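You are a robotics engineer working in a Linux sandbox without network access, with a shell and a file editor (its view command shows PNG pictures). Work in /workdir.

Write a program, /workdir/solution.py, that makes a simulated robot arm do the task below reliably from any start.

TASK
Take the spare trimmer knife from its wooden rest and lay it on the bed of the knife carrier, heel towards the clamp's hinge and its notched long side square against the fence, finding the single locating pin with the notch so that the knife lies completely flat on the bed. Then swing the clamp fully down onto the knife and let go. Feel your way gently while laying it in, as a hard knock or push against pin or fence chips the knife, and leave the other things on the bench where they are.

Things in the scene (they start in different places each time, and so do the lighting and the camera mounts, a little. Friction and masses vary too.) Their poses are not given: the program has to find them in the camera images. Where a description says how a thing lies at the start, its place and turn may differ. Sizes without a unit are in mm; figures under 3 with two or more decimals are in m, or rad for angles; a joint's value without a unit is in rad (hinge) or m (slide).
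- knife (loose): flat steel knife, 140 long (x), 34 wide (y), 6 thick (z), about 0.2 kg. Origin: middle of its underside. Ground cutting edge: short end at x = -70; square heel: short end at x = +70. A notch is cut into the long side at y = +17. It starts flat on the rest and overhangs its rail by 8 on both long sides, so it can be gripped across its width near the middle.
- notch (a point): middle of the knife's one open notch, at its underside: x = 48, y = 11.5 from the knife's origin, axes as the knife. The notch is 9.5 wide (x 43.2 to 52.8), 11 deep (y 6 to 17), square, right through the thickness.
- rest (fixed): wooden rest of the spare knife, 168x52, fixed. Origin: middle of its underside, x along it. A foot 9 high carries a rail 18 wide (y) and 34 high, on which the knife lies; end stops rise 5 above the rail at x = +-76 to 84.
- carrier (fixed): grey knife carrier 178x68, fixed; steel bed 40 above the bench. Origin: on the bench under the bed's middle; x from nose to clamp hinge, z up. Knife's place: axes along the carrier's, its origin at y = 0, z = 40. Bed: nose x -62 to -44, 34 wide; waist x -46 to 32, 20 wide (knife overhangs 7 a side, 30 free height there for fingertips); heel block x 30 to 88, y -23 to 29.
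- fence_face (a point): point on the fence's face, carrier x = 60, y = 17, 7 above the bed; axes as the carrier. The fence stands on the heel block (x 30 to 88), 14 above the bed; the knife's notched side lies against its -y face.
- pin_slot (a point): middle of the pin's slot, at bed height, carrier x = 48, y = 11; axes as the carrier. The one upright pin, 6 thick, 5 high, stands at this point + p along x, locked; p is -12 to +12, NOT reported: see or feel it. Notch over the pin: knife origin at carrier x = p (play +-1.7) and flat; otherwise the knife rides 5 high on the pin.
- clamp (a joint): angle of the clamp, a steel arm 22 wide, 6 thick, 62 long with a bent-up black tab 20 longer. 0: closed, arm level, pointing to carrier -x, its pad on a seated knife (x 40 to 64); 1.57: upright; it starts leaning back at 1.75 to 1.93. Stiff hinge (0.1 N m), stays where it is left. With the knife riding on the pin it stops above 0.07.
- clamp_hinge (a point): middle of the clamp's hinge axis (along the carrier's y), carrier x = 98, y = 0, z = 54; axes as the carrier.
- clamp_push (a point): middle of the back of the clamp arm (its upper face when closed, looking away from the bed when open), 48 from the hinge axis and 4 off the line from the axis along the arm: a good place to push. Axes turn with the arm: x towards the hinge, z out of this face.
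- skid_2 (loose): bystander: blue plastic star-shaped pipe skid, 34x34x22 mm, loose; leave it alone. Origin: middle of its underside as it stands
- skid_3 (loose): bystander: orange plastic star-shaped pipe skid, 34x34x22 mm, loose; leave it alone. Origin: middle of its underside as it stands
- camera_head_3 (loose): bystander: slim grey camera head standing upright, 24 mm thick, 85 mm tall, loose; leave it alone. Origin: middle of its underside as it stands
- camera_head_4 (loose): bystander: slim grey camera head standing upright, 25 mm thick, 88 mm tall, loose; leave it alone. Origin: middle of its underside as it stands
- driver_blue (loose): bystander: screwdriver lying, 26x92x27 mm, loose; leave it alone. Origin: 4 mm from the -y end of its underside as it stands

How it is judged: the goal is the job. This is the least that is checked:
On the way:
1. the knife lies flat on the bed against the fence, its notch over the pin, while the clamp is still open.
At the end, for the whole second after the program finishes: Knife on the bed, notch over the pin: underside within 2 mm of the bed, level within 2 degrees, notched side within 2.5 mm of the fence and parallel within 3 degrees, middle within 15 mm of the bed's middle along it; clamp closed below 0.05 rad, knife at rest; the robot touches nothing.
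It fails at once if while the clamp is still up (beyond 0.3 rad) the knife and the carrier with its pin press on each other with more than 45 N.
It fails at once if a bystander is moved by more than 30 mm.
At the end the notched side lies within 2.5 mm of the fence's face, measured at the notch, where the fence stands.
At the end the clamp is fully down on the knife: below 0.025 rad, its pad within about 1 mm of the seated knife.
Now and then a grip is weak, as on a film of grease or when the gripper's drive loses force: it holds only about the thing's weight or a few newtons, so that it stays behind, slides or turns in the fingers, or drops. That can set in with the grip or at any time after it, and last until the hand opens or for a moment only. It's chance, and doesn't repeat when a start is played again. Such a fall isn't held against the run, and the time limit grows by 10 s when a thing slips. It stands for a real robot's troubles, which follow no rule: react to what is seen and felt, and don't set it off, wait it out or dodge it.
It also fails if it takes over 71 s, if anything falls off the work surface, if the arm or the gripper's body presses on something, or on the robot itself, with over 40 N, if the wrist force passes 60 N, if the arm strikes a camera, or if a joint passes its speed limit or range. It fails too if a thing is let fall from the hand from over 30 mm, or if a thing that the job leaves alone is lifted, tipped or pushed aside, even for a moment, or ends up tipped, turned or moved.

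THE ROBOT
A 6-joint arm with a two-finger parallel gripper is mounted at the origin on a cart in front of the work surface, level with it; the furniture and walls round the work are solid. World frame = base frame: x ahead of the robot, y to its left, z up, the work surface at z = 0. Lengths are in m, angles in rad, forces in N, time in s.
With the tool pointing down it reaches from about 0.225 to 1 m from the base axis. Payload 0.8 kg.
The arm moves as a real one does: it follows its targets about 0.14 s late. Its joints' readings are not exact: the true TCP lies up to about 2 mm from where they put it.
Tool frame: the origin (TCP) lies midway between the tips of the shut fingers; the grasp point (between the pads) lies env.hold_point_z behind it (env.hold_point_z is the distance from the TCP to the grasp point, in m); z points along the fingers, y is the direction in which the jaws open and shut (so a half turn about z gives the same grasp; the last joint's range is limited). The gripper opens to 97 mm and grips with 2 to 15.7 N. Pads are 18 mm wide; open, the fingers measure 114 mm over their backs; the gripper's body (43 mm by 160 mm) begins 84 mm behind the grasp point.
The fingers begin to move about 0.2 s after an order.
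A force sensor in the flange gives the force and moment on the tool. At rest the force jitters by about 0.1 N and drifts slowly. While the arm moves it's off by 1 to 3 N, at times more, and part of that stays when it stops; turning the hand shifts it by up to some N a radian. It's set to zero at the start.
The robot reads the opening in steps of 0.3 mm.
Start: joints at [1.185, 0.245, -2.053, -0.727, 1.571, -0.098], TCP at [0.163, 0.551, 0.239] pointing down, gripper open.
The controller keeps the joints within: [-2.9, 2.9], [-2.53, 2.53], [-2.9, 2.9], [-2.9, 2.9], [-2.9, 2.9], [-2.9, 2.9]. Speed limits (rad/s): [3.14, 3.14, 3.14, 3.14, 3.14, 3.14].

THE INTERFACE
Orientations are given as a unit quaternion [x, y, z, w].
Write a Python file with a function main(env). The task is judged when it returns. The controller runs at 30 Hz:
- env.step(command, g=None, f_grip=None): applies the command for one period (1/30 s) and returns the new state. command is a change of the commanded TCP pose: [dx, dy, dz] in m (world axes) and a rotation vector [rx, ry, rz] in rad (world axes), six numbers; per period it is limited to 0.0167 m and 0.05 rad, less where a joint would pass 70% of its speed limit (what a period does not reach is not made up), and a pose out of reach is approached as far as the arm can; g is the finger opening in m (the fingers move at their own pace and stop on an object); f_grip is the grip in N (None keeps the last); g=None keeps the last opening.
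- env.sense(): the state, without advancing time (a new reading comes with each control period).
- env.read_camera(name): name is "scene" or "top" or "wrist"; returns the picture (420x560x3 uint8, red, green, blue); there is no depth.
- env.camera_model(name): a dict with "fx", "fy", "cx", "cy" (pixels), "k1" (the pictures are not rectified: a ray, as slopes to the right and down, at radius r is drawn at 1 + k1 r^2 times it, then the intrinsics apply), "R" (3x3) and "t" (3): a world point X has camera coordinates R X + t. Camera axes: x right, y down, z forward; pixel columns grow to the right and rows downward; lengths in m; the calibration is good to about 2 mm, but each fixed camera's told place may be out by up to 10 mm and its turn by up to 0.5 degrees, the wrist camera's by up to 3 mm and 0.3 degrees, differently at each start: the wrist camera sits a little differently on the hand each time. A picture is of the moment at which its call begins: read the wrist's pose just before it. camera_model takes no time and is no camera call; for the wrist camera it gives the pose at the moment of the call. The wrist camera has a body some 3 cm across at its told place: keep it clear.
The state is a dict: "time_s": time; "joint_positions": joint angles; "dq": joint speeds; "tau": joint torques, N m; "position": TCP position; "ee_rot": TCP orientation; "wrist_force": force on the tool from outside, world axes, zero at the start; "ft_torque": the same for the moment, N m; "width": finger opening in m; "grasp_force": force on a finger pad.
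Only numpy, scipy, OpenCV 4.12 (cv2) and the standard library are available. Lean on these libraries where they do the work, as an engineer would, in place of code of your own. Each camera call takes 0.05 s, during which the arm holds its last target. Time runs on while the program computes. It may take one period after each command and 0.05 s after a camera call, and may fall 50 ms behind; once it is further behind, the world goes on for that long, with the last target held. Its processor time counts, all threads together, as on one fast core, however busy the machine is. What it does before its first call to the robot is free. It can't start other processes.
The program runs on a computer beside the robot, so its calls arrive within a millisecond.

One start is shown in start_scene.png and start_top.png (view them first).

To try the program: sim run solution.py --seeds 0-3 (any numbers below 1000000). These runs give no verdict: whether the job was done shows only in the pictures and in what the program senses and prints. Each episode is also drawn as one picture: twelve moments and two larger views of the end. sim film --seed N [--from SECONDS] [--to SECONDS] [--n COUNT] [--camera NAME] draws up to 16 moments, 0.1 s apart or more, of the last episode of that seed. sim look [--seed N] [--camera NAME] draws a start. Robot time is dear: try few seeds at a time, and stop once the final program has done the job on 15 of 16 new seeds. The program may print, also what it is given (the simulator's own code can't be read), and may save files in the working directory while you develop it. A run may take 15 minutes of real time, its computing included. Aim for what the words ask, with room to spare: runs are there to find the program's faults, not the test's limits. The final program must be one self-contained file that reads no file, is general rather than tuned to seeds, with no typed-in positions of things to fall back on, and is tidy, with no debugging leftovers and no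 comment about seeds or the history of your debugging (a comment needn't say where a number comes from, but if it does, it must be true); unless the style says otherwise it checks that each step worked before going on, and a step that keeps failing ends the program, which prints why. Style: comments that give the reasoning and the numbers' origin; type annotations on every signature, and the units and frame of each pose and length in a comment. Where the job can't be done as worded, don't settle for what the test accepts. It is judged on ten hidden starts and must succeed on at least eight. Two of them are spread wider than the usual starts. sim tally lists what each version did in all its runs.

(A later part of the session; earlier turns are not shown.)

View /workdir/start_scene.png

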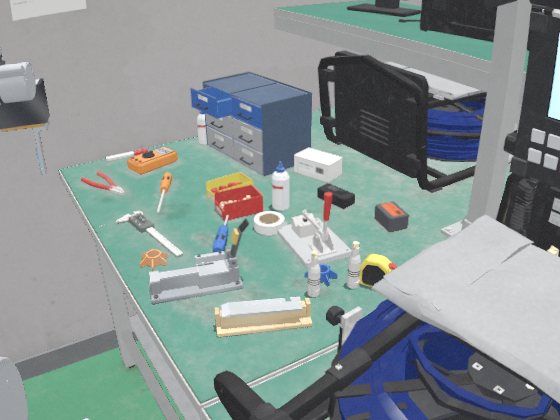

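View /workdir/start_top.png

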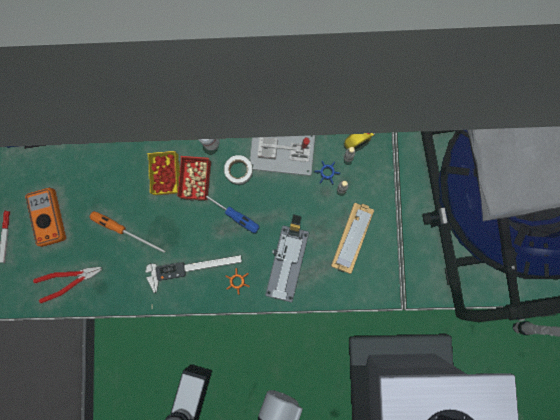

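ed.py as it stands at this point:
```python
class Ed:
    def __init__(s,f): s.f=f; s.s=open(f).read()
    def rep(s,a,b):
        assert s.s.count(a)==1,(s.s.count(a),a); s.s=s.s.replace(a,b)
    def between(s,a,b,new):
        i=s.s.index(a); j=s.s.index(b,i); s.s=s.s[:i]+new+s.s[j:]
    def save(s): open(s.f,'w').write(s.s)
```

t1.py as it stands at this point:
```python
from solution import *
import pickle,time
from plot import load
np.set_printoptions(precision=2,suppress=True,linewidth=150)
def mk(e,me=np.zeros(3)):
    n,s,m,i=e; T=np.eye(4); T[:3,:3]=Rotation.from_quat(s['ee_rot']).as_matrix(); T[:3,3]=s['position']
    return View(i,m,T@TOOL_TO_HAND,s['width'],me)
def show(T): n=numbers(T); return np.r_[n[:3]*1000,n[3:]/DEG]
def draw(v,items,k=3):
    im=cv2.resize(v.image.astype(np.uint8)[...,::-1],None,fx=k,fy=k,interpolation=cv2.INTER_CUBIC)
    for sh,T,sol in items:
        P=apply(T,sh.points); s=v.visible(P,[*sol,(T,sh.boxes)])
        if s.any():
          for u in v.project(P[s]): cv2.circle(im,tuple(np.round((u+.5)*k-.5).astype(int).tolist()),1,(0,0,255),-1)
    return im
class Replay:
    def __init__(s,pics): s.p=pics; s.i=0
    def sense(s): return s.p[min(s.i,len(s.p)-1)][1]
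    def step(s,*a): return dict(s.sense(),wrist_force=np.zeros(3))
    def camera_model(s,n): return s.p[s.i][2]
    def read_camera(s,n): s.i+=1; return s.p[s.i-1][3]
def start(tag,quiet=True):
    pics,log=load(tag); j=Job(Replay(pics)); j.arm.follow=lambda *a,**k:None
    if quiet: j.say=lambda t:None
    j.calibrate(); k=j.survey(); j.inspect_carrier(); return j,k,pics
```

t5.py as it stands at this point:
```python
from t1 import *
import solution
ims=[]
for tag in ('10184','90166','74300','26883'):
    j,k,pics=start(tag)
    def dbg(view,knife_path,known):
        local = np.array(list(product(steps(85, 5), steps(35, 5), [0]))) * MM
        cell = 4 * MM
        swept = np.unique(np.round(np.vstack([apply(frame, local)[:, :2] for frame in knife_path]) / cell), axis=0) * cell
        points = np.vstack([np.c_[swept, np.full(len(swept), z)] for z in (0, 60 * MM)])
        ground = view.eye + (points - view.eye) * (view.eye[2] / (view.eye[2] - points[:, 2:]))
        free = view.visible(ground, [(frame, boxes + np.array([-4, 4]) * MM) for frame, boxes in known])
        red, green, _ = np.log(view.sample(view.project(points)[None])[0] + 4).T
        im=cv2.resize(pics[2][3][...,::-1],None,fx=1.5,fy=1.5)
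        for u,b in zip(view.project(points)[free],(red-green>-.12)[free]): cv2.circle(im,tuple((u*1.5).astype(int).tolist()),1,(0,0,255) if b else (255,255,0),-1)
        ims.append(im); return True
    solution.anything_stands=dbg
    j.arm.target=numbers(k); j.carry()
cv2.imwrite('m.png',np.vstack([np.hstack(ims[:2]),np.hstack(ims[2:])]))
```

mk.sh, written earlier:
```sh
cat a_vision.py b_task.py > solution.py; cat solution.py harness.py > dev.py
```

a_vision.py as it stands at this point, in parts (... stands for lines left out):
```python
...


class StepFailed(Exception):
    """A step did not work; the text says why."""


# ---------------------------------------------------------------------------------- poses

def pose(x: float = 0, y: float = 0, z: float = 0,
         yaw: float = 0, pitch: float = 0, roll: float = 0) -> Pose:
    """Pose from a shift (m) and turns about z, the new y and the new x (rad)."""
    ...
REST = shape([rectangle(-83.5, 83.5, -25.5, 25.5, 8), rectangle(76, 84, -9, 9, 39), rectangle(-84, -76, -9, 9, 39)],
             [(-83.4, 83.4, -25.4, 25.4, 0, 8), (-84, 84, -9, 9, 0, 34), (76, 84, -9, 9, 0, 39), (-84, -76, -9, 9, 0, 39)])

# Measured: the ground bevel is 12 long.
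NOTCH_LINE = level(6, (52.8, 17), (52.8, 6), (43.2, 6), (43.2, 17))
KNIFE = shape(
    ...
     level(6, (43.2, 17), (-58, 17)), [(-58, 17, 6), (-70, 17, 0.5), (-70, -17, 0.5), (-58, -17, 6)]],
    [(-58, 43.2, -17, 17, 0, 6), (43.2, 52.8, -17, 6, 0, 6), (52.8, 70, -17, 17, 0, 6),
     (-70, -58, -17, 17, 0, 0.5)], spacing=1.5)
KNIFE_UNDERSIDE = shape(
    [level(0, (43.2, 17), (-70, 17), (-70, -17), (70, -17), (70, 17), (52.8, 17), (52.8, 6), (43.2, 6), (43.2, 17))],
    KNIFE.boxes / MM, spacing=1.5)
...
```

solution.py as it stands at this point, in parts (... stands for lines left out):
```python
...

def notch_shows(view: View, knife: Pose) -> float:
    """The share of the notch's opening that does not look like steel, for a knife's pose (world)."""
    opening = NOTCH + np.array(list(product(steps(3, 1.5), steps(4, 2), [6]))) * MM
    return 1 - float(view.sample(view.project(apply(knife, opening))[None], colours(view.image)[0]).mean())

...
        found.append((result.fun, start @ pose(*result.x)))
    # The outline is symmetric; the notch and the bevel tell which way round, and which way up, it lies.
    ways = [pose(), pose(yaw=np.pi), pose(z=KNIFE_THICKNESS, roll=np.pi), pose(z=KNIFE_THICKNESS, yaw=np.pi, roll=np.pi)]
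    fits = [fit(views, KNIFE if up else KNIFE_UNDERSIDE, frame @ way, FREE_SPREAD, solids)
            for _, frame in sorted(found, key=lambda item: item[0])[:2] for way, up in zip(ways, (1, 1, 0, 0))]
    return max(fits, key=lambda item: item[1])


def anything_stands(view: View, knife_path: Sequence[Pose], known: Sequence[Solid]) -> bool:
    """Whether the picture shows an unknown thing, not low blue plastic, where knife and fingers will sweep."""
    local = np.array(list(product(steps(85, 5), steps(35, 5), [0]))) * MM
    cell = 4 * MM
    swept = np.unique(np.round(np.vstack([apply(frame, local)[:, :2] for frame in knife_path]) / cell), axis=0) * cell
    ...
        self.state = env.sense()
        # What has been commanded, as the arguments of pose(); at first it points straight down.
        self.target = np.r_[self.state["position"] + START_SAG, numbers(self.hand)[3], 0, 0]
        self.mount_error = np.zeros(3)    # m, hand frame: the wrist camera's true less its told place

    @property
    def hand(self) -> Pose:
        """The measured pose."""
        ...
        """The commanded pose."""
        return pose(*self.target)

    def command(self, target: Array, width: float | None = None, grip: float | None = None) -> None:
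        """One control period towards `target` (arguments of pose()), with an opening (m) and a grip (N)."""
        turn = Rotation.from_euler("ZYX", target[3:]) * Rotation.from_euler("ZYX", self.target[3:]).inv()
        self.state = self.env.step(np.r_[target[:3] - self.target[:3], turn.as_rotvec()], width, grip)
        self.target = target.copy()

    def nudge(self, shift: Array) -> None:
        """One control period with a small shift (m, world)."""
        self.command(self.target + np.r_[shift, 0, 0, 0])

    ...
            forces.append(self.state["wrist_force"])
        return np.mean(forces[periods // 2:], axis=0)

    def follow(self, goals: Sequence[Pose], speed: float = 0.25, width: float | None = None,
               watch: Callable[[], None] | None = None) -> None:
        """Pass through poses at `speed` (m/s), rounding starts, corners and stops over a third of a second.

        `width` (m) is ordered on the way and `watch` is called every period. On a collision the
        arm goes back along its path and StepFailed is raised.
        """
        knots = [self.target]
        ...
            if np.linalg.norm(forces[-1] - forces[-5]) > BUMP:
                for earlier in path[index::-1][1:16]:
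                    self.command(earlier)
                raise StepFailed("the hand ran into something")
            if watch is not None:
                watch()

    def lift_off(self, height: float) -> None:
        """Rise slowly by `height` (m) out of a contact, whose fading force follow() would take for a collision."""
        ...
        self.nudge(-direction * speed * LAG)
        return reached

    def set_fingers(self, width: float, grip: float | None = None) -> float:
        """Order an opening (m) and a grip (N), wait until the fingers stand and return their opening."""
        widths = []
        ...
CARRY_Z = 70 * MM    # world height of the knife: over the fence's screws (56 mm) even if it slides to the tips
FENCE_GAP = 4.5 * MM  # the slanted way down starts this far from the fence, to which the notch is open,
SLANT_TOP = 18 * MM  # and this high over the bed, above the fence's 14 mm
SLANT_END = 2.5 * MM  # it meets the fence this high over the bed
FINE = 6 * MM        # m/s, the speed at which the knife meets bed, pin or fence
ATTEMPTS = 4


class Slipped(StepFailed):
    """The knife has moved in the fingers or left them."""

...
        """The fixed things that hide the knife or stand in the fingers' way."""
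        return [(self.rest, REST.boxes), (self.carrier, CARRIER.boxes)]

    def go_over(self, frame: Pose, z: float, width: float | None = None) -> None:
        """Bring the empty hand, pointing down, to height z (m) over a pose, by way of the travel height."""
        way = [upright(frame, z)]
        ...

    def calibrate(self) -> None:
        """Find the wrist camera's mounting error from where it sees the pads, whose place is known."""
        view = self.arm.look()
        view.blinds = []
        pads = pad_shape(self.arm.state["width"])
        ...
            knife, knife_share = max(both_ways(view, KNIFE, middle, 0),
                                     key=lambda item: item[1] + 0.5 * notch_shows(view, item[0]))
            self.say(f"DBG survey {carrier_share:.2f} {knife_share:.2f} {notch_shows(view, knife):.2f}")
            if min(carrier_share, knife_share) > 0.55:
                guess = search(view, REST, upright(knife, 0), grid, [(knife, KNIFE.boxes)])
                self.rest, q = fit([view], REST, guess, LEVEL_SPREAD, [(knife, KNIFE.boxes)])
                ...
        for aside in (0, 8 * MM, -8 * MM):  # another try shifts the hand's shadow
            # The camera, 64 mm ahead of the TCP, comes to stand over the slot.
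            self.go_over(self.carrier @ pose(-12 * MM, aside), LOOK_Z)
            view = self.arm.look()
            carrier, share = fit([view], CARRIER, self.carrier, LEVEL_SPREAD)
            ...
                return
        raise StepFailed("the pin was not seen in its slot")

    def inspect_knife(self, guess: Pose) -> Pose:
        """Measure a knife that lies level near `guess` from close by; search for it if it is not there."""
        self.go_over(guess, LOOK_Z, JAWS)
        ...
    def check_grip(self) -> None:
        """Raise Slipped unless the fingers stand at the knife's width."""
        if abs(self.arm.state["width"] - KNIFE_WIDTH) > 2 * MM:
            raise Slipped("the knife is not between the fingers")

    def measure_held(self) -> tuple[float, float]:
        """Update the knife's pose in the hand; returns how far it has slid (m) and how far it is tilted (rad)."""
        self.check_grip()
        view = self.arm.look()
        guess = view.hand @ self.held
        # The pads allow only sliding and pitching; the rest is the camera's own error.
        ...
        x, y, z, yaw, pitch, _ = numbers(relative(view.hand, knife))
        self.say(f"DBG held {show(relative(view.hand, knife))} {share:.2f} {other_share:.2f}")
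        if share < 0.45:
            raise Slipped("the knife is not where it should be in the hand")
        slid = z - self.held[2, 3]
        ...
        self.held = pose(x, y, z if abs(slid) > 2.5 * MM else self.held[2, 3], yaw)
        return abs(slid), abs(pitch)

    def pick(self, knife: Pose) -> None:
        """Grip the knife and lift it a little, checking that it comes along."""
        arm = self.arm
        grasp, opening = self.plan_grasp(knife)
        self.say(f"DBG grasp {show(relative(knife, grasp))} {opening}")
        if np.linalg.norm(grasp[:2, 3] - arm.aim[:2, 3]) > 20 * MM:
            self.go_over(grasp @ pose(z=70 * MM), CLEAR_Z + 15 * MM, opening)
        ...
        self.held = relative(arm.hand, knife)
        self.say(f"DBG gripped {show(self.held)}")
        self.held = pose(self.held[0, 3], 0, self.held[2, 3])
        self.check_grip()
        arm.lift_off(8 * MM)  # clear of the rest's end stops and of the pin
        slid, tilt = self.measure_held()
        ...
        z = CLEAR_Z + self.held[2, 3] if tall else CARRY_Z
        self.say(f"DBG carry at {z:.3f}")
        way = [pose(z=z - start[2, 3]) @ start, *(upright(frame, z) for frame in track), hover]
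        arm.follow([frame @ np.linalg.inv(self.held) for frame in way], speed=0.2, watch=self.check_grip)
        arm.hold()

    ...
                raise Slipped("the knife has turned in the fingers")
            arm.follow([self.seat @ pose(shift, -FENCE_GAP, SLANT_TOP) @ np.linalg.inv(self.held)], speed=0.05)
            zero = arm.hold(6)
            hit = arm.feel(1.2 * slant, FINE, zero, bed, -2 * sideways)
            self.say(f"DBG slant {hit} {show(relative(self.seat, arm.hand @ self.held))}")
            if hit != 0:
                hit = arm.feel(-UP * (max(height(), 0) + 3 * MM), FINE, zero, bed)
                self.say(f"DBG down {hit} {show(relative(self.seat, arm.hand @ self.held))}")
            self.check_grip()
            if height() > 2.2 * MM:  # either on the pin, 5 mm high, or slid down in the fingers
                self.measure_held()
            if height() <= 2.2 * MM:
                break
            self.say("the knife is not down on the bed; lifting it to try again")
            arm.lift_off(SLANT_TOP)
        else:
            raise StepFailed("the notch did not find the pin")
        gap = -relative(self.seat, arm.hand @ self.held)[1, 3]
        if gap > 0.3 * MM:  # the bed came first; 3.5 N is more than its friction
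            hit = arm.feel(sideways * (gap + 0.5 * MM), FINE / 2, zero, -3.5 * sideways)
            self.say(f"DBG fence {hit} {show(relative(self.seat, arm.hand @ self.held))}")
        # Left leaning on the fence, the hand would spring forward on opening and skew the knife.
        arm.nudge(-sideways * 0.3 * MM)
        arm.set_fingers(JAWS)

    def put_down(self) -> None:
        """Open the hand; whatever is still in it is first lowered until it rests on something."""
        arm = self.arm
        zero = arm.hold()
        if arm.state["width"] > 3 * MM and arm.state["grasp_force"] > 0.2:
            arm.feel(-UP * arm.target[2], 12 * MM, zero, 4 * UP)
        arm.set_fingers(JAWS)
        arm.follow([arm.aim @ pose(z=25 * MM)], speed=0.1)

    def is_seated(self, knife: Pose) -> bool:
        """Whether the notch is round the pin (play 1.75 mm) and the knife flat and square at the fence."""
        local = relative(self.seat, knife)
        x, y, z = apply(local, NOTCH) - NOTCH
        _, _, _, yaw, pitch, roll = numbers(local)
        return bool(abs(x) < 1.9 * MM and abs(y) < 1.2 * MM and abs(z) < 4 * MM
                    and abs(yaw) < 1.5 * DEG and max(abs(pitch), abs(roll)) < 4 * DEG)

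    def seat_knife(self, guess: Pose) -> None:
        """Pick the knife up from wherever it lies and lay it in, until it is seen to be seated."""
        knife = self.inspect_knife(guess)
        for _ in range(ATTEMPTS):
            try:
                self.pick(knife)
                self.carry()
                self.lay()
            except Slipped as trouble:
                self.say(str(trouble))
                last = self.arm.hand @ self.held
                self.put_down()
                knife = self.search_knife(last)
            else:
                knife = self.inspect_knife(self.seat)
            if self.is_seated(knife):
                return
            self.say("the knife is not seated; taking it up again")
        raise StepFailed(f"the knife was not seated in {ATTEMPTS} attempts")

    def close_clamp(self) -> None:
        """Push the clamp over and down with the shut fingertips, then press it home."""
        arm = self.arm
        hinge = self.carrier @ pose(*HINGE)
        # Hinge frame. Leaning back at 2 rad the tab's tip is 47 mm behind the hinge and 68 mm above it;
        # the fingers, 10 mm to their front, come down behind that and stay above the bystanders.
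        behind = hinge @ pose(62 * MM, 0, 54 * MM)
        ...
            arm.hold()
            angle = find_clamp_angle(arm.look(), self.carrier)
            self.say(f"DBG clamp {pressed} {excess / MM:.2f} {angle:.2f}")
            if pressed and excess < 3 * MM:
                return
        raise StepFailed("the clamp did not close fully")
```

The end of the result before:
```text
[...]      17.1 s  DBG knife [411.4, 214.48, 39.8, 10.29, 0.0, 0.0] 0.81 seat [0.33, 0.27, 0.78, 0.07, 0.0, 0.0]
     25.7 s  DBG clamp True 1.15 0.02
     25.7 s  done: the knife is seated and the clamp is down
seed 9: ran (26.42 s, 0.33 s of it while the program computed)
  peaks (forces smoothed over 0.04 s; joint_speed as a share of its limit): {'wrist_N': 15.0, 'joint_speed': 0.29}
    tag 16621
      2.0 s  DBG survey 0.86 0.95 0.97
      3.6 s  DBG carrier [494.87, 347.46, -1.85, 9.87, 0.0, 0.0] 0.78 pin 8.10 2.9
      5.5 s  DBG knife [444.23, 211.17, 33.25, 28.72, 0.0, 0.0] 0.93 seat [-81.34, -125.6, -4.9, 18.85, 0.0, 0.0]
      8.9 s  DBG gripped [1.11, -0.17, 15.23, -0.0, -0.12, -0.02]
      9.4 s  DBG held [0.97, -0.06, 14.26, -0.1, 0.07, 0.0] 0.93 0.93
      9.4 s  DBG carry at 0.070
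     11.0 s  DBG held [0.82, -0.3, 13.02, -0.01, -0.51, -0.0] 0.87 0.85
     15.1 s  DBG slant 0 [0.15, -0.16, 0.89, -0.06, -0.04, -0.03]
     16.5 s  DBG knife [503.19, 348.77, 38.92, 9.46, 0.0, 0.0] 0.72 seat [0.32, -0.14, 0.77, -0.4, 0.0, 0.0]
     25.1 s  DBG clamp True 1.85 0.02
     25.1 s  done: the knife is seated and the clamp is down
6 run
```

```bash
cd /workdir; python3 - <<'E'
from ed import *
e=Ed('b_task.py')
e.rep("SLANT_END = 2.5 * MM","SLANT_END = 3.5 * MM")
e.rep("""            hit = arm.feel(1.2 * slant, FINE, zero, bed, -2 * sideways)
""","""            hit = arm.feel(1.25 * slant, FINE, zero, bed, -2 * sideways)
            at_fence = hit == 1
""")
e.rep("""        if gap > 0.3 * MM:  # the bed came first; 3.5 N is more than its friction
            hit = arm.feel(sideways * (gap + 0.5 * MM),""","""        if gap > 0.6 * MM or not at_fence:  # the bed came first; 3.5 N is more than its friction
            hit = arm.feel(sideways * (max(gap, 0) + 0.6 * MM),""")
e.rep("if pressed and excess < 3 * MM:","if pressed and excess < 3.2 * MM and angle < 0.2:")
e.save()
E
cat > inject.py <<'E'
_step=_Env.step
def _st(s,c,g=None,f=None):
    if not hasattr(s,'n'): s.n=-1; s.at=18+int(abs(s.e.camera_model('top')['t'][1])*1e6)%45
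    if s.n>=0: s.n+=1
    elif s.log and s.log[-1][3]['grasp_force']>10: s.n=0
    if s.at<=s.n<s.at+5: g=0.042
    if s.n==s.at+5: g=0.0; print('INJECTED',s.at,s.log[-1][3]['time_s'])
    return _step(s,c,g,f)
_Env.step=_st
E
echo 'cat dev.py inject.py > devdrop.py' >> mk.sh; sh mk.sh; cat > t5.py <<'E'
from t1 import *
j,k,pics=start('04794'); cv2.imwrite('m.png',draw(j.overview,[(KNIFE,k,[])],4)[300:1300,500:1500])
E
python3 t5.py; sim run devdrop.py --seeds 10-13 | grep -v -e 'DBG mount' -e 'DBG rest' -e drawn -e printed
```

View /workdir/m.png

```text
seed 10: ran (13.89 s, 0.81 s of it while the program computed)
  peaks (forces smoothed over 0.04 s; joint_speed as a share of its limit): {'wrist_N': 22.66, 'joint_speed': 0.24}
    tag 71759
      2.4 s  DBG survey 0.85 0.97 1.00
      4.1 s  DBG carrier [450.75, 210.69, -0.8, -11.61, 0.0, 0.0] 0.88 pin 5.95 5.9
      6.0 s  DBG knife [514.73, 317.47, 33.69, -10.22, 0.0, 0.0] 0.98 seat [35.22, 117.47, -5.51, 1.39, 0.0, 0.0]
      6.0 s  DBG grasp [0.0, 0.0, -14.0, 0.0, 0.0, 0.0] 0.052000000000000005
      9.4 s  DBG gripped [0.39, 0.23, 15.05, -0.01, -0.05, 0.03]
      9.9 s  DBG held [0.41, 0.05, 13.73, -0.02, 0.5, 0.0] 0.94 0.96
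      9.9 s  DBG carry at 0.070
     11.4 s  DBG held [0.36, -0.03, 13.28, -0.01, 0.14, 0.0] 0.90 0.91
    INJECTED 62 11.6583
     12.6 s  giving up: the hand ran into something
seed 11: ran (18.01 s, 2.71 s of it while the program computed)
  peaks (forces smoothed over 0.04 s; joint_speed as a share of its limit): {'wrist_N': 2.62, 'joint_speed': 0.21}
    tag 36718
      3.4 s  DBG survey 0.89 0.97 1.00
      5.4 s  DBG carrier [496.22, 182.97, -0.61, -15.87, 0.0, 0.0] 0.78 pin -5.55 6.2
      7.5 s  DBG knife [536.47, 379.99, 33.94, -10.14, 0.0, 0.0] 0.96 seat [-9.62, 200.52, -5.45, 5.73, 0.0, 0.0]
      7.5 s  DBG grasp [0.0, 0.0, -14.0, -0.0, 0.0, 0.0] 0.052000000000000005
     10.9 s  DBG gripped [0.41, 0.14, 15.03, -0.02, -0.04, 0.03]
     11.4 s  DBG held [0.2, -0.08, 13.77, -0.04, -0.1, -0.0] 0.97 0.97
     11.4 s  DBG carry at 0.070
    INJECTED 24 12.1167
     12.2 s  the knife is not between the fingers
     16.1 s  DBG loose [526.16, 330.44, -1.23, -11.2, 0.36, -1.8] 0.95 seat [-5.99, 150.03, -40.62, 4.67, 0.36, -1.8] rest [0.18, -50.13, -0.66, -0.03, 0.36, -1.8]
     16.1 s  the knife is not seated; taking it up again
     16.1 s  giving up: the knife lies where the fingers cannot get round it
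seed 12: ran (38.88 s, 2.58 s of it while the program computed)
  peaks (forces smoothed over 0.04 s; joint_speed as a share of its limit): {'wrist_N': 16.03, 'joint_speed': 0.2}
    tag 21687
      3.5 s  DBG survey 0.87 0.98 1.00
      5.3 s  DBG carrier [483.74, 368.02, -1.52, -10.74, 0.0, 0.0] 0.79 pin -5.90 7.6
      7.1 s  DBG knife [525.81, 264.31, 33.38, -10.62, 0.0, 0.0] 0.93 seat [66.57, -94.06, -5.1, 0.12, 0.0, 0.0]
      7.1 s  DBG grasp [0.0, 0.0, -14.0, 0.0, 0.0, 0.0] 0.052000000000000005
     10.5 s  DBG gripped [0.34, 0.29, 15.04, -0.0, -0.05, 0.03]
     11.0 s  DBG held [0.33, -0.04, 13.77, -0.01, -0.11, 0.0] 0.99 0.99
     11.0 s  DBG carry at 0.070
    INJECTED 47 12.2167
     12.6 s  the knife is not between the fingers
     16.5 s  DBG loose [477.9, 364.59, 39.22, -10.02, -0.14, -2.12] 0.72 seat [0.8, -4.46, 0.74, 0.72, -0.14, -2.12] rest [-60.23, 90.03, 40.69, -2.01, -0.14, -2.12]
     16.5 s  the knife is not seated; taking it up again
     16.5 s  DBG grasp [-0.0, 0.0, -14.0, -0.0, 0.0, -0.0] 0.052000000000000005
     21.9 s  DBG gripped [0.62, -0.25, 15.39, -0.07, 0.0, 0.05]
     22.3 s  DBG held [0.79, -0.16, 13.35, 0.09, 0.15, 0.0] 0.81 0.82
     22.3 s  DBG carry at 0.070
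     23.2 s  DBG held [0.73, -0.15, 13.28, 0.11, -0.14, 0.0] 0.88 0.86
     26.9 s  DBG slant 1 [-0.08, -0.35, 2.34, -0.05, 0.02, -0.05]
     27.4 s  DBG down 0 [0.18, -0.22, 1.27, -0.06, -0.05, -0.01]
     28.9 s  DBG knife [477.62, 369.46, 38.7, -11.44, 0.0, 0.0] 0.62 seat [-0.38, 0.27, 0.22, -0.71, 0.0, 0.0]
     37.5 s  DBG clamp True 1.52 0.02
     37.5 s  done: the knife is seated and the clamp is down
seed 13: ran (40.18 s, 4.41 s of it while the program computed)
  peaks (forces smoothed over 0.04 s; joint_speed as a share of its limit): {'wrist_N': 6.61, 'joint_speed': 0.18}
    tag 07060
      4.0 s  DBG survey 0.91 0.93 0.99
      5.9 s  DBG carrier [470.17, 403.49, -0.96, -7.86, 0.0, 0.0] 0.83 pin -1.65 3.6
      7.8 s  DBG knife [465.94, 261.53, 33.69, -14.71, 0.0, 0.0] 0.99 seat [16.87, -141.21, -5.35, -6.86, 0.0, 0.0]
      7.8 s  DBG grasp [0.0, 0.0, -14.0, -0.0, 0.0, 0.0] 0.052000000000000005
     11.3 s  DBG gripped [0.36, 0.27, 15.01, -0.01, -0.04, 0.03]
     11.8 s  DBG held [0.06, -0.02, 14.2, 0.01, -0.23, 0.0] 0.97 0.97
     11.8 s  DBG carry at 0.070
    INJECTED 53 13.3833
     13.5 s  the knife is not between the fingers
     17.5 s  DBG loose [468.38, 398.99, 40.22, -8.32, -1.25, -5.31] 0.66 seat [0.5, -4.7, 1.17, -0.46, -1.25, -5.31] rest [-25.26, 133.75, 40.8, 3.65, -1.25, -5.31]
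     17.5 s  the knife is not seated; taking it up again
     17.5 s  DBG grasp [-0.0, -0.0, -8.0, 0.0, 0.0, -0.0] 0.052000000000000005
     22.3 s  DBG gripped [0.1, 0.21, 9.35, -0.0, 0.0, 0.05]
     22.8 s  DBG held [-0.58, -0.3, 5.63, 0.24, 0.47, -0.0] 0.80 0.80
     22.8 s  the knife stayed behind or turned when lifted
     27.6 s  DBG loose [468.98, 399.01, 40.34, -8.41, -1.49, -4.95] 0.65 seat [1.08, -4.6, 1.3, -0.56, -1.49, -4.95] rest [-24.69, 133.89, 40.92, 3.55, -1.49, -4.95]
     27.6 s  the knife is not seated; taking it up again
     27.6 s  DBG grasp [-0.0, -0.0, -14.0, -0.0, 0.0, 0.0] 0.052000000000000005
     32.9 s  DBG gripped [0.07, 0.25, 15.43, 0.0, -0.0, 0.04]
     33.4 s  DBG held [-0.73, -0.27, 11.71, 0.23, 0.82, 0.0] 0.78 0.82
     33.4 s  the knife stayed behind or turned when lifted
     38.3 s  DBG loose [485.05, 397.0, 47.72, 171.81, -0.14, -171.58] 0.60 seat [17.28, -4.39, 8.68, 179.66, -0.14, -171.58] rest [-8.55, 135.26, 48.3, -176.23, -0.14, -171.58]
     38.3 s  the knife is not seated; taking it up again
     38.3 s  giving up: the knife lies on its edge or upside down, and this program cannot turn it over
4 run
```

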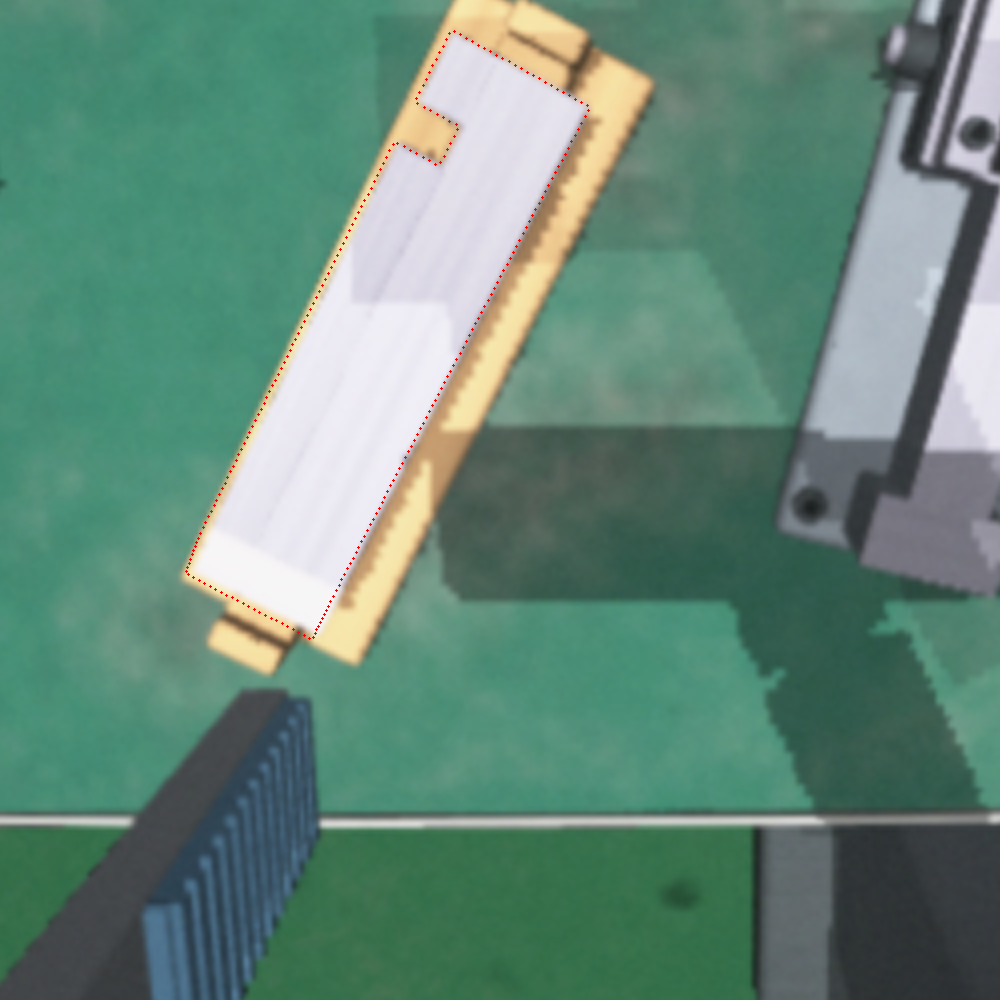

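```bash
cd /workdir; python3 - <<'E'
from ed import *
e=Ed('a_vision.py')
e.rep('''    """A step did not work; the text says why."""
''','''    """A step did not work; the text says why."""


class Mishap(StepFailed):
    """A slip or a bump, after which the knife can be put down and taken up afresh."""
''')
e.between("# Measured: the ground bevel","KNIFE_UNDERSIDE",'''# Measured: the ground bevel is 12 long, and the top face shows 0.15 smaller all round than the solid.
KNIFE = shape(
    [[*level(6, (-58, -16.85), (69.85, -16.85), (69.85, 16.85), (52.9, 16.85), (52.9, 5.85), (43.1, 5.85),
             (43.1, 16.85), (-58, 16.85)), (-70, 16.85, 0.5), (-70, -16.85, 0.5), (-58, -16.85, 6)]],
    [(-58, 43.1, -16.85, 16.85, 0, 6), (43.1, 52.9, -16.85, 5.85, 0, 6), (52.9, 69.85, -16.85, 16.85, 0, 6),
     (-70, -58, -16.85, 16.85, 0, 0.5)], spacing=1.5)
''')
e.save()
e=Ed('b_task.py')
e.rep("""        self.mount_error = np.zeros(3)    # m, hand frame: the wrist camera's true less its told place
""","""        self.mount_error = np.zeros(3)  # m, hand frame: the wrist camera's true less its told place
        self.holding = False            # while set, every period checks that the knife is between the fingers
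""")
e.rep("""        self.target = target.copy()
""","""        self.target = target.copy()
        if self.holding and abs(self.state["width"] - KNIFE_WIDTH) > 2 * MM:
            raise Mishap("the knife is not between the fingers")
""")
e.rep("""width: float | None = None,
               watch: Callable[[], None] | None = None) -> None:""","width: float | None = None) -> None:")
e.rep("""`width` (m) is ordered on the way and `watch` is called every period. On a collision the
        arm goes back along its path and StepFailed is raised.""","""`width` (m) is ordered on the way. On a collision the arm goes back along its path and
        Mishap is raised.""")
e.rep("""                raise StepFailed("the hand ran into something")
            if watch is not None:
                watch()
""","""                raise Mishap("the hand ran into something")
""")
e.rep('''    def set_fingers(''','''    def drag(self, shift: Array, zero: Array, force: float) -> None:
        """Move by a level `shift` (m, world) at 20 mm/s, giving way vertically to bear down with `force` (N)."""
        periods = round(np.linalg.norm(shift) / (20 * MM) / PERIOD)
        for _ in range(periods):
            excess = self.state["wrist_force"][2] - zero[2] - force
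            self.nudge(shift / periods + UP * np.clip(excess, -8, 20) * MM * PERIOD)

    def set_fingers(''')
e.between("class Slipped(","def show(","")
e.rep("""            if min(carrier_share, knife_share) > 0.55:""","""            if carrier_share > 0.55 and knife_share > 0.35:  # the knife's edges can merge with the rest's""")
e.between("    def inspect_knife(","    def measure_held(",'''    def support_height(self, knife: Pose) -> float:
        """Height (m, world) of what is under the knife's middle: the bed, the rail or the bench."""
        bench = self.carrier[2, 3] + MM  # as the camera sees it; the carrier's fit comes out 1 mm low (measured)
        for fixture, half_width, height in ((self.carrier, 20 * MM, BED_Z), (self.rest, 10 * MM, RAIL_Z)):
            x, y, _ = relative(fixture, knife)[:3, 3]
            if abs(x) < 70 * MM and abs(y) < half_width:
                return bench + height
        return bench

    def look_closely(self, guess: Pose) -> Pose | None:
        """The pose of a knife that lies level on the support under `guess`; None if there is no such knife."""
        guess = upright(guess, self.support_height(guess))
        self.go_over(guess, LOOK_Z, JAWS)
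        view = self.arm.look()
        near = search(view, KNIFE, guess, [steps(9 * MM, 1.5 * MM)] * 2 + [[0], steps(4.5 * DEG, 1.5 * DEG), [0], [0]])
        knife, share = max((fit([view], KNIFE, start, LEVEL_SPREAD, reaches=(4, 3, 2)) for start in (guess, near)),
                           key=lambda item: item[1])
        self.say(f"DBG knife {show(knife)} {share:.2f} seat {show(relative(self.seat, knife))}")
        # Measured: a knife on the bed, steel on steel, shows 0.6 to 0.85 of its edges; the empty bed 0.3.
        return knife if share > 0.52 else None

    def locate_knife(self, last: Pose) -> Pose:
        """Find the knife, which was last known to be at `last`: right under there, or wherever it has tumbled."""
        knife = self.look_closely(last)
        if knife is not None:
            return knife
        hunches = [upright(last, z) for z in (5 * MM, BED_Z)]
        for z in (TRAVEL_Z, SURVEY_Z):
            views = []
            for aside in (-45 * MM, 45 * MM):
                self.go_over(upright(last, 0) @ pose(-15 * MM, aside), z, width=0.097)
                views.append(self.arm.look())
            knife, share = find_loose_knife(views, last[:2, 3], hunches, self.fixtures)
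            self.say(f"DBG loose {show(knife)} {share:.2f} seat {show(relative(self.seat, knife))} rest {show(relative(self.rest, knife))}")
            if share > 0.52:
                break
        else:
            raise StepFailed("the fallen knife was not found")
        if knife[2, 2] < np.cos(40 * DEG):
            raise StepFailed("the knife lies on its edge or upside down, and this program cannot turn it over")
        if abs(wrapped(numbers(knife)[3] - bearing(knife))) > 2.6:
            raise StepFailed("the knife's heel points at the robot, beyond the last joint's range")
        lies_flat = knife[2, 2] > np.cos(7 * DEG) and abs(knife[2, 3] - self.support_height(knife)) < 3 * MM
        closer = self.look_closely(knife) if lies_flat else None
        return knife if closer is None else closer

    def plan_grasp(self, knife: Pose) -> tuple[Pose, float] | None:
        """The best hand pose and opening (m) that keep the hand clear of the bench and the fixtures, if any."""
        solids = [*self.fixtures, (self.carrier, CARRIER_FITTINGS)]
        # Points on the hand, in mm in its frame: the underside of its body and of the camera, and the fingers.
        body = [*product((-21, 0, 21), steps(80, 10), [95]), *product((49, 64, 79), (-3, 12, 27), [139])]
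        # Best is the middle, so the weight gives no torque, and deep in the pads, so a short slip
        # does not end in a drop. Beyond +6 a finger could meet the fence when laying in.
        for along, depth, opening in product((0, 6, -8, -16, -24, -32), (14, 8, 4, 2, 0, -1.5), (JAWS / MM, 42)):
            across = np.linspace(17, opening / 2 + 8, 5)
            fingers = list(product((-9, 0, 9), np.r_[across, -across], (0, 5, 10, 20, 30, 45, 60)))
            hand = knife @ pose(along * MM, 0, -depth * MM)
            points = apply(hand, np.array(fingers + body) * MM)
            # The tips may be planned a little into the bench, since the way down is felt.
            if points[:, 2].min() > self.carrier[2, 3] - 2.5 * MM and not collides(points, solids, 0.7 * MM):
                return hand, opening * MM
        return None

    def drag_clear(self, knife: Pose) -> Pose:
        """Draw a knife that lies against a fixture sideways with the fingertips; returns where it should now be."""
        arm = self.arm
        corners = np.array(list(product(steps(70, 10), (-17, 17), [3]))) * MM
        for aside in np.outer((12, 20, 28, 36, 44), (1, -1)).ravel() * MM:
            goal = upright(knife, self.carrier[2, 3] + MM) @ pose(y=aside)
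            if not collides(apply(goal, corners), self.fixtures, 0) and self.plan_grasp(goal @ pose(y=-0.3 * aside)):
                break
        else:
            raise StepFailed("the knife lies where the fingers cannot get round it")
        top = knife @ pose(0, 4 * MM * np.sign(aside), KNIFE_THICKNESS)
        self.go_over(top, CLEAR_Z, width=0)
        arm.follow([upright(top, top[2, 3] + 10 * MM)], speed=0.1)
        zero = arm.hold()
        arm.feel(-UP * 16 * MM, 2 * FINE, zero, 5 * UP)
        # Well over the knife's weight, so the tips' friction on it beats its own on the bench.
        arm.drag(goal[:3, 1] * aside, zero, 9)
        arm.lift_off(8 * MM)
        return goal

''')
e.rep("""        self.check_grip()
        view = self.arm.look()""","        view = self.arm.look()")
e.s=e.s.replace("raise Slipped(","raise Mishap(")
e.rep('''    def pick(self, knife: Pose) -> None:
        """Grip the knife and lift it a little, checking that it comes along."""
        arm = self.arm
        grasp, opening = self.plan_grasp(knife)
''','''    def pick(self, knife: Pose, grasp: Pose, opening: float) -> None:
        """Grip the knife with the hand at `grasp`, from an opening (m), and check that it lifts."""
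        arm = self.arm
''')
e.rep("""        self.check_grip()
        arm.lift_off""","""        arm.holding = True
        arm.lift_off""")
e.rep(", speed=0.2, watch=self.check_grip)",", speed=0.2)")
e.rep("""            self.check_grip()
            if height()""","            if height()")
e.rep("""raise StepFailed("the notch did not find the pin")""","""raise Mishap("the notch did not find the pin")""")
e.rep("""        arm.nudge(-sideways * 0.3 * MM)
""","""        arm.nudge(-sideways * 0.3 * MM)
        arm.holding = False
""")
e.between("    def put_down(","    def is_seated",'''    def put_down(self) -> None:
        """Open the hand; a knife that is still in it is first lowered until it rests on something."""
        arm = self.arm
        arm.holding = False
        zero = arm.hold()
        if arm.state["width"] > 3 * MM and arm.state["grasp_force"] > 0.2:
            knife = arm.hand @ self.held
            arm.feel(-UP * (max(knife[2, 3] - self.support_height(knife), 0) + 2 * MM), 2 * FINE, zero, 4 * UP)
        arm.set_fingers(JAWS)
        arm.lift_off(4 * MM)

''')
e.between("    def seat_knife(","    def close_clamp",'''    def seat_knife(self, guess: Pose) -> None:
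        """Pick the knife up from wherever it lies and lay it in, until it is seen to be seated."""
        knife = self.locate_knife(guess)
        for _ in range(ATTEMPTS):
            plan = self.plan_grasp(knife)
            try:
                if plan is None:
                    self.say("no room for the fingers; drawing the knife clear")
                    last = self.drag_clear(knife)
                else:
                    self.pick(knife, *plan)
                    self.carry()
                    self.lay()
                    last = self.seat
            except Mishap as trouble:
                self.say(str(trouble))
                last = self.arm.hand @ self.held if self.arm.holding else knife
                self.put_down()
            knife = self.locate_knife(last)
            if self.is_seated(knife):
                return
            self.say("the knife is not seated yet")
        raise StepFailed(f"the knife was not seated in {ATTEMPTS} attempts")

''')
e.rep("ATTEMPTS = 4","ATTEMPTS = 5")
e.between("    fits = [fit(views, KNIFE if up","\n\ndef anything",'''    fits = [fit(views, thing, frame @ way, FREE_SPREAD, solids)
            for _, frame in sorted(found, key=lambda item: item[0])[:2]
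            for way, thing in zip(ways, (KNIFE, KNIFE, KNIFE_UNDERSIDE, KNIFE_UNDERSIDE))]
    # Near ties go to the right way up, which is the only way that the knife can be laid in from.
    return max(fits, key=lambda item: item[1] + 0.03 * item[0][2, 2]
               + 0.1 * sum(notch_shows(view, item[0]) for view in views))
''')
e.rep("(steps(3, 1.5), steps(4, 2), [6])","(steps(3, 1.5), steps(4, 2), [3])")
e.save()
E
sed -i 's/, Callable//' a_vision.py; sh mk.sh; sim run devdrop.py --seeds 10,11,13,14,15,16 | grep -v -e 'DBG mount' -e 'DBG rest' -e drawn -e printed -e 'DBG carrier'
```

```text
seed 10: ran (34.5 s, 1.0 s of it while the program computed)
  peaks (forces smoothed over 0.04 s; joint_speed as a share of its limit): {'wrist_N': 12.96, 'joint_speed': 0.24}
    tag 71759
      2.1 s  DBG survey 0.84 0.97 1.00
      5.8 s  DBG knife [514.99, 317.46, 34.08, -10.19, 0.0, 0.0] 1.00 seat [35.46, 117.51, -5.13, 1.42, 0.0, 0.0]
      5.8 s  DBG grasp [-0.0, 0.0, -14.0, 0.0, 0.0, 0.0] 0.052000000000000005
      9.3 s  DBG gripped [0.19, 0.39, 15.02, 0.01, -0.04, 0.03]
      9.8 s  DBG held [-0.07, 0.14, 14.53, -0.09, 0.66, -0.0] 0.99 0.99
      9.8 s  DBG carry at 0.070
     11.4 s  DBG held [-0.1, 0.06, 14.03, -0.05, 0.22, 0.0] 0.91 0.91
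    INJECTED 62 11.7167
     11.8 s  the knife is not between the fingers
     14.0 s  DBG knife [456.79, 206.08, 40.11, -11.86, 0.0, 0.0] 0.83 seat [0.86, -3.3, 0.91, -0.25, 0.0, 0.0]
     14.0 s  the knife is not seated yet
     14.0 s  DBG grasp [0.0, 0.0, -14.0, 0.0, 0.0, 0.0] 0.052000000000000005
     17.4 s  DBG gripped [0.33, 0.19, 15.46, -0.01, -0.05, 0.02]
     17.9 s  DBG held [0.19, 0.05, 14.4, 0.11, 0.47, 0.0] 0.90 0.89
     17.9 s  DBG carry at 0.070
     18.7 s  DBG held [0.27, 0.06, 14.62, 0.1, 0.22, 0.0] 0.91 0.91
     22.5 s  DBG slant 1 [-0.18, -0.32, 1.98, -0.06, 0.03, -0.06]
     23.0 s  DBG down 0 [0.16, -0.25, 0.87, -0.07, -0.07, -0.04]
     24.4 s  DBG knife [456.88, 209.39, 39.65, -12.34, 0.0, 0.0] 0.88 seat [0.28, -0.04, 0.45, -0.73, 0.0, 0.0]
     33.1 s  DBG clamp True 0.93 0.04
     33.1 s  done: the knife is seated and the clamp is down
seed 11: ran (41.71 s, 2.01 s of it while the program computed)
  peaks (forces smoothed over 0.04 s; joint_speed as a share of its limit): {'wrist_N': 22.07, 'joint_speed': 0.23}
    tag 36718
      2.2 s  DBG survey 0.90 0.96 0.99
      6.3 s  DBG knife [536.55, 380.04, 34.31, -10.21, 0.0, 0.0] 1.00 seat [-9.55, 200.58, -5.11, 5.66, 0.0, 0.0]
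      6.3 s  DBG grasp [0.0, -0.0, -14.0, 0.0, 0.0, 0.0] 0.052000000000000005
      9.8 s  DBG gripped [0.28, 0.25, 15.02, -0.0, -0.04, 0.02]
     10.2 s  DBG held [0.24, 0.02, 14.58, 0.01, -0.02, 0.0] 0.99 0.99
     10.2 s  DBG carry at 0.070
    INJECTED 24 10.8583
     11.0 s  the knife is not between the fingers
     13.8 s  DBG knife [542.2, 369.91, 0.47, -11.28, 0.0, 0.0] 0.43 seat [-1.34, 192.38, -38.95, 4.58, 0.0, 0.0]
     16.2 s  DBG loose [522.84, 326.27, -0.46, -7.27, 0.17, -2.86] 0.95 seat [-8.04, 145.12, -39.88, 8.59, 0.17, -2.86] rest [-2.26, -54.88, 0.01, 3.92, 0.17, -2.86]
     18.2 s  DBG knife [522.4, 326.83, 0.62, -7.18, 0.0, 0.0] 0.99 seat [-8.61, 145.53, -38.8, 8.69, 0.0, 0.0]
     18.2 s  the knife is not seated yet
     18.2 s  DBG grasp [-24.0, 0.0, -2.0, 0.0, 0.0, 0.0] 0.042
     22.5 s  DBG gripped [23.92, 0.43, 0.31, 0.08, 0.08, 0.05]
     23.0 s  DBG held [23.87, 0.19, -0.51, 0.25, 1.07, 0.0] 0.98 0.98
     23.0 s  DBG carry at 0.070
     24.8 s  DBG held [23.76, 0.16, -0.48, 0.32, 0.95, -0.0] 0.91 0.91
     28.9 s  DBG slant 0 [0.26, 0.54, 1.17, -0.06, -0.07, 0.0]
     29.2 s  DBG fence 0 [0.38, 0.63, 1.19, -0.05, -0.11, -0.03]
     31.3 s  DBG knife [491.67, 184.7, 40.54, -16.08, 0.0, 0.0] 0.85 seat [0.69, 0.42, 1.12, -0.21, 0.0, 0.0]
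     40.0 s  DBG clamp True 0.68 0.02
     40.0 s  done: the knife is seated and the clamp is down
seed 13: ran (34.2 s, 1.02 s of it while the program computed)
  peaks (forces smoothed over 0.04 s; joint_speed as a share of its limit): {'wrist_N': 15.82, 'joint_speed': 0.18}
    tag 07060
      2.1 s  DBG survey 0.90 0.92 1.00
      5.8 s  DBG knife [466.17, 261.55, 34.17, -14.77, 0.0, 0.0] 0.97 seat [17.12, -141.16, -4.88, -6.92, 0.0, 0.0]
      5.8 s  DBG grasp [0.0, 0.0, -14.0, 0.0, 0.0, 0.0] 0.052000000000000005
      9.2 s  DBG gripped [0.82, 0.56, 15.22, -0.01, -0.09, 0.06]
      9.7 s  DBG held [0.37, 0.08, 15.01, 0.0, -0.13, -0.0] 0.97 0.97
      9.7 s  DBG carry at 0.070
    INJECTED 53 11.2917
     11.4 s  the knife is not between the fingers
     13.6 s  DBG knife [467.57, 398.33, 39.69, -8.13, 0.0, 0.0] 0.87 seat [-0.18, -5.47, 0.64, -0.27, 0.0, 0.0]
     13.6 s  the knife is not seated yet
     13.6 s  DBG grasp [0.0, 0.0, -14.0, 0.0, 0.0, 0.0] 0.052000000000000005
     16.9 s  DBG gripped [0.08, 0.33, 14.97, 0.01, -0.02, 0.03]
     17.4 s  DBG held [-0.09, 0.01, 15.05, 0.03, -0.12, 0.0] 0.89 0.89
     17.4 s  DBG carry at 0.070
     18.3 s  DBG held [-0.03, 0.05, 14.88, 0.02, -0.33, -0.0] 0.93 0.93
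     22.4 s  DBG slant 0 [0.04, 0.29, 0.62, -0.06, -0.01, -0.04]
     22.4 s  DBG fence 0 [0.09, 0.29, 0.62, -0.07, -0.02, -0.04]
     23.9 s  DBG knife [468.74, 403.8, 39.6, -8.25, 0.0, 0.0] 0.84 seat [0.23, 0.12, 0.55, -0.4, 0.0, 0.0]
     32.8 s  DBG clamp True 0.94 0.02
     32.8 s  done: the knife is seated and the clamp is down
seed 14: ran (35.56 s, 2.21 s of it while the program computed)
  peaks (forces smoothed over 0.04 s; joint_speed as a share of its limit): {'wrist_N': 15.39, 'joint_speed': 0.21}
    tag 95723
      3.3 s  DBG survey 0.83 1.00 0.99
      7.0 s  DBG knife [548.08, 225.79, 34.38, -0.48, 0.0, 0.0] 0.99 seat [38.6, -150.34, -4.76, -13.25, 0.0, 0.0]
      7.0 s  DBG grasp [0.0, 0.0, -14.0, 0.0, 0.0, 0.0] 0.052000000000000005
     10.6 s  DBG gripped [0.82, 0.33, 15.25, 0.0, -0.09, 0.03]
     11.0 s  DBG held [0.6, 0.07, 14.32, 0.05, -0.18, 0.0] 0.96 0.96
     11.0 s  DBG carry at 0.070
    INJECTED 56 12.6833
     12.8 s  the knife is not between the fingers
     14.9 s  DBG knife [478.16, 361.24, 40.6, 12.82, 0.0, 0.0] 0.61 seat [0.33, -2.79, 1.46, 0.05, 0.0, 0.0]
     14.9 s  the knife is not seated yet
     14.9 s  DBG grasp [0.0, 0.0, -14.0, 0.0, 0.0, 0.0] 0.052000000000000005
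     18.3 s  DBG gripped [0.28, 0.1, 15.44, -0.0, -0.04, 0.01]
     18.8 s  DBG held [-0.22, -0.01, 14.66, -0.01, -0.44, -0.0] 0.67 0.66
     18.8 s  DBG carry at 0.070
     19.6 s  DBG held [-0.26, 0.04, 14.18, 0.09, 0.15, 0.0] 0.81 0.79
     23.4 s  DBG slant 1 [-0.05, -0.22, 2.09, -0.06, 0.01, -0.04]
     23.8 s  DBG down 0 [0.31, -0.19, 1.44, -0.07, -0.09, -0.02]
     25.3 s  DBG knife [477.91, 363.98, 40.24, 12.28, 0.0, 0.0] 0.72 seat [0.69, -0.06, 1.1, -0.48, 0.0, 0.0]
     34.1 s  DBG clamp True 0.86 0.04
     34.1 s  done: the knife is seated and the clamp is down
seed 15: ran (34.13 s, 0.71 s of it while the program computed)
  peaks (forces smoothed over 0.04 s; joint_speed as a share of its limit): {'wrist_N': 34.29, 'joint_speed': 0.27}
    tag 20249
      2.2 s  DBG survey 0.86 0.94 1.00
      5.8 s  DBG knife [445.12, 337.42, 34.55, 12.59, 0.0, 0.0] 0.98 seat [-10.83, 165.72, -4.26, 27.86, 0.0, 0.0]
      5.8 s  DBG grasp [0.0, 0.0, -14.0, -0.0, 0.0, 0.0] 0.052000000000000005
      9.2 s  DBG gripped [0.33, 0.23, 15.0, 0.01, -0.05, 0.02]
      9.7 s  DBG held [0.36, -0.04, 13.47, 0.0, 0.17, -0.0] 0.98 0.98
      9.7 s  DBG carry at 0.115
    INJECTED 43 10.8167
     10.9 s  the knife is not between the fingers
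     13.6 s  DBG knife [421.27, 238.63, 0.29, -7.41, 0.0, 0.0] 1.00 seat [-7.82, 64.14, -38.52, 7.87, 0.0, 0.0]
     13.6 s  the knife is not seated yet
     13.6 s  DBG grasp [0.0, 0.0, -2.0, 0.0, 0.0, 0.0] 0.042
     16.4 s  DBG gripped [-0.19, 0.63, -0.17, 0.17, 0.14, 0.06]
     16.8 s  DBG held [0.02, 0.08, -0.42, 0.14, 0.68, 0.0] 1.00 1.00
     16.8 s  DBG carry at 0.100
     18.6 s  DBG held [0.3, 0.03, -0.7, 0.04, 1.13, 0.0] 0.85 0.85
     22.6 s  DBG slant 1 [-0.14, -0.28, 1.82, -0.05, 0.01, -0.09]
     22.9 s  DBG down 0 [0.26, -0.21, 1.34, -0.05, -0.1, -0.07]
     24.3 s  DBG knife [410.1, 175.06, 40.08, -15.71, 0.0, 0.0] 0.72 seat [-1.85, -0.13, 1.27, -0.43, 0.0, 0.0]
     32.8 s  DBG clamp True 1.42 0.04
     32.8 s  done: the knife is seated and the clamp is down
seed 16: ran (38.44 s, 1.01 s of it while the program computed)
  peaks (forces smoothed over 0.04 s; joint_speed as a share of its limit): {'wrist_N': 27.07, 'joint_speed': 0.4}
    tag 77105
      2.0 s  DBG survey 0.87 0.99 1.00
      6.1 s  DBG knife [508.56, 193.36, 34.26, 20.48, 0.0, 0.0] 0.97 seat [109.16, -187.97, -4.35, 25.38, 0.0, 0.0]
      6.1 s  DBG grasp [-0.0, -0.0, -14.0, -0.0, 0.0, 0.0] 0.052000000000000005
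      9.6 s  DBG gripped [0.98, 0.05, 15.24, 0.01, -0.11, -0.01]
     10.0 s  DBG held [0.82, 0.07, 14.61, -0.1, 0.55, 0.0] 0.97 0.97
     10.0 s  DBG carry at 0.070
    INJECTED 25 10.5917
     10.7 s  the knife is not between the fingers
     13.6 s  DBG knife [488.15, 194.3, 2.61, 20.54, 0.0, 0.0] 0.24 seat [88.75, -188.77, -36.0, 25.44, 0.0, 0.0]
     15.9 s  DBG loose [472.06, 246.45, -0.46, 32.7, -0.06, -0.17] 0.99 seat [68.26, -138.2, -39.06, 37.61, -0.06, -0.17] rest [-12.16, 62.21, 0.04, 9.86, -0.06, -0.17]
     17.5 s  DBG knife [472.22, 246.87, 0.49, 32.72, 0.0, 0.0] 1.00 seat [68.38, -137.77, -38.12, 37.63, 0.0, 0.0]
     17.5 s  the knife is not seated yet
     17.5 s  DBG grasp [-0.0, -0.0, -4.0, 0.0, 0.0, 0.0] 0.052000000000000005
     20.3 s  DBG gripped [-0.34, 0.54, 0.09, 0.02, 0.08, 0.18]
     20.7 s  DBG held [-0.35, 0.07, -0.4, -0.01, 0.56, 0.0] 1.00 1.00
     20.7 s  DBG carry at 0.070
     22.9 s  DBG held [-0.57, 0.02, -0.99, -0.09, 0.79, 0.0] 0.94 0.94
     26.8 s  DBG slant 0 [0.11, 0.04, 1.65, -0.04, -0.05, -0.05]
     27.1 s  DBG fence 0 [0.28, 0.08, 1.67, -0.05, -0.07, -0.05]
     28.5 s  DBG knife [416.17, 390.11, 39.7, -5.37, 0.0, 0.0] 0.78 seat [0.29, 0.16, 1.1, -0.47, 0.0, 0.0]
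     37.1 s  DBG clamp True 1.45 0.02
     37.1 s  done: the knife is seated and the clamp is down
6 run
```

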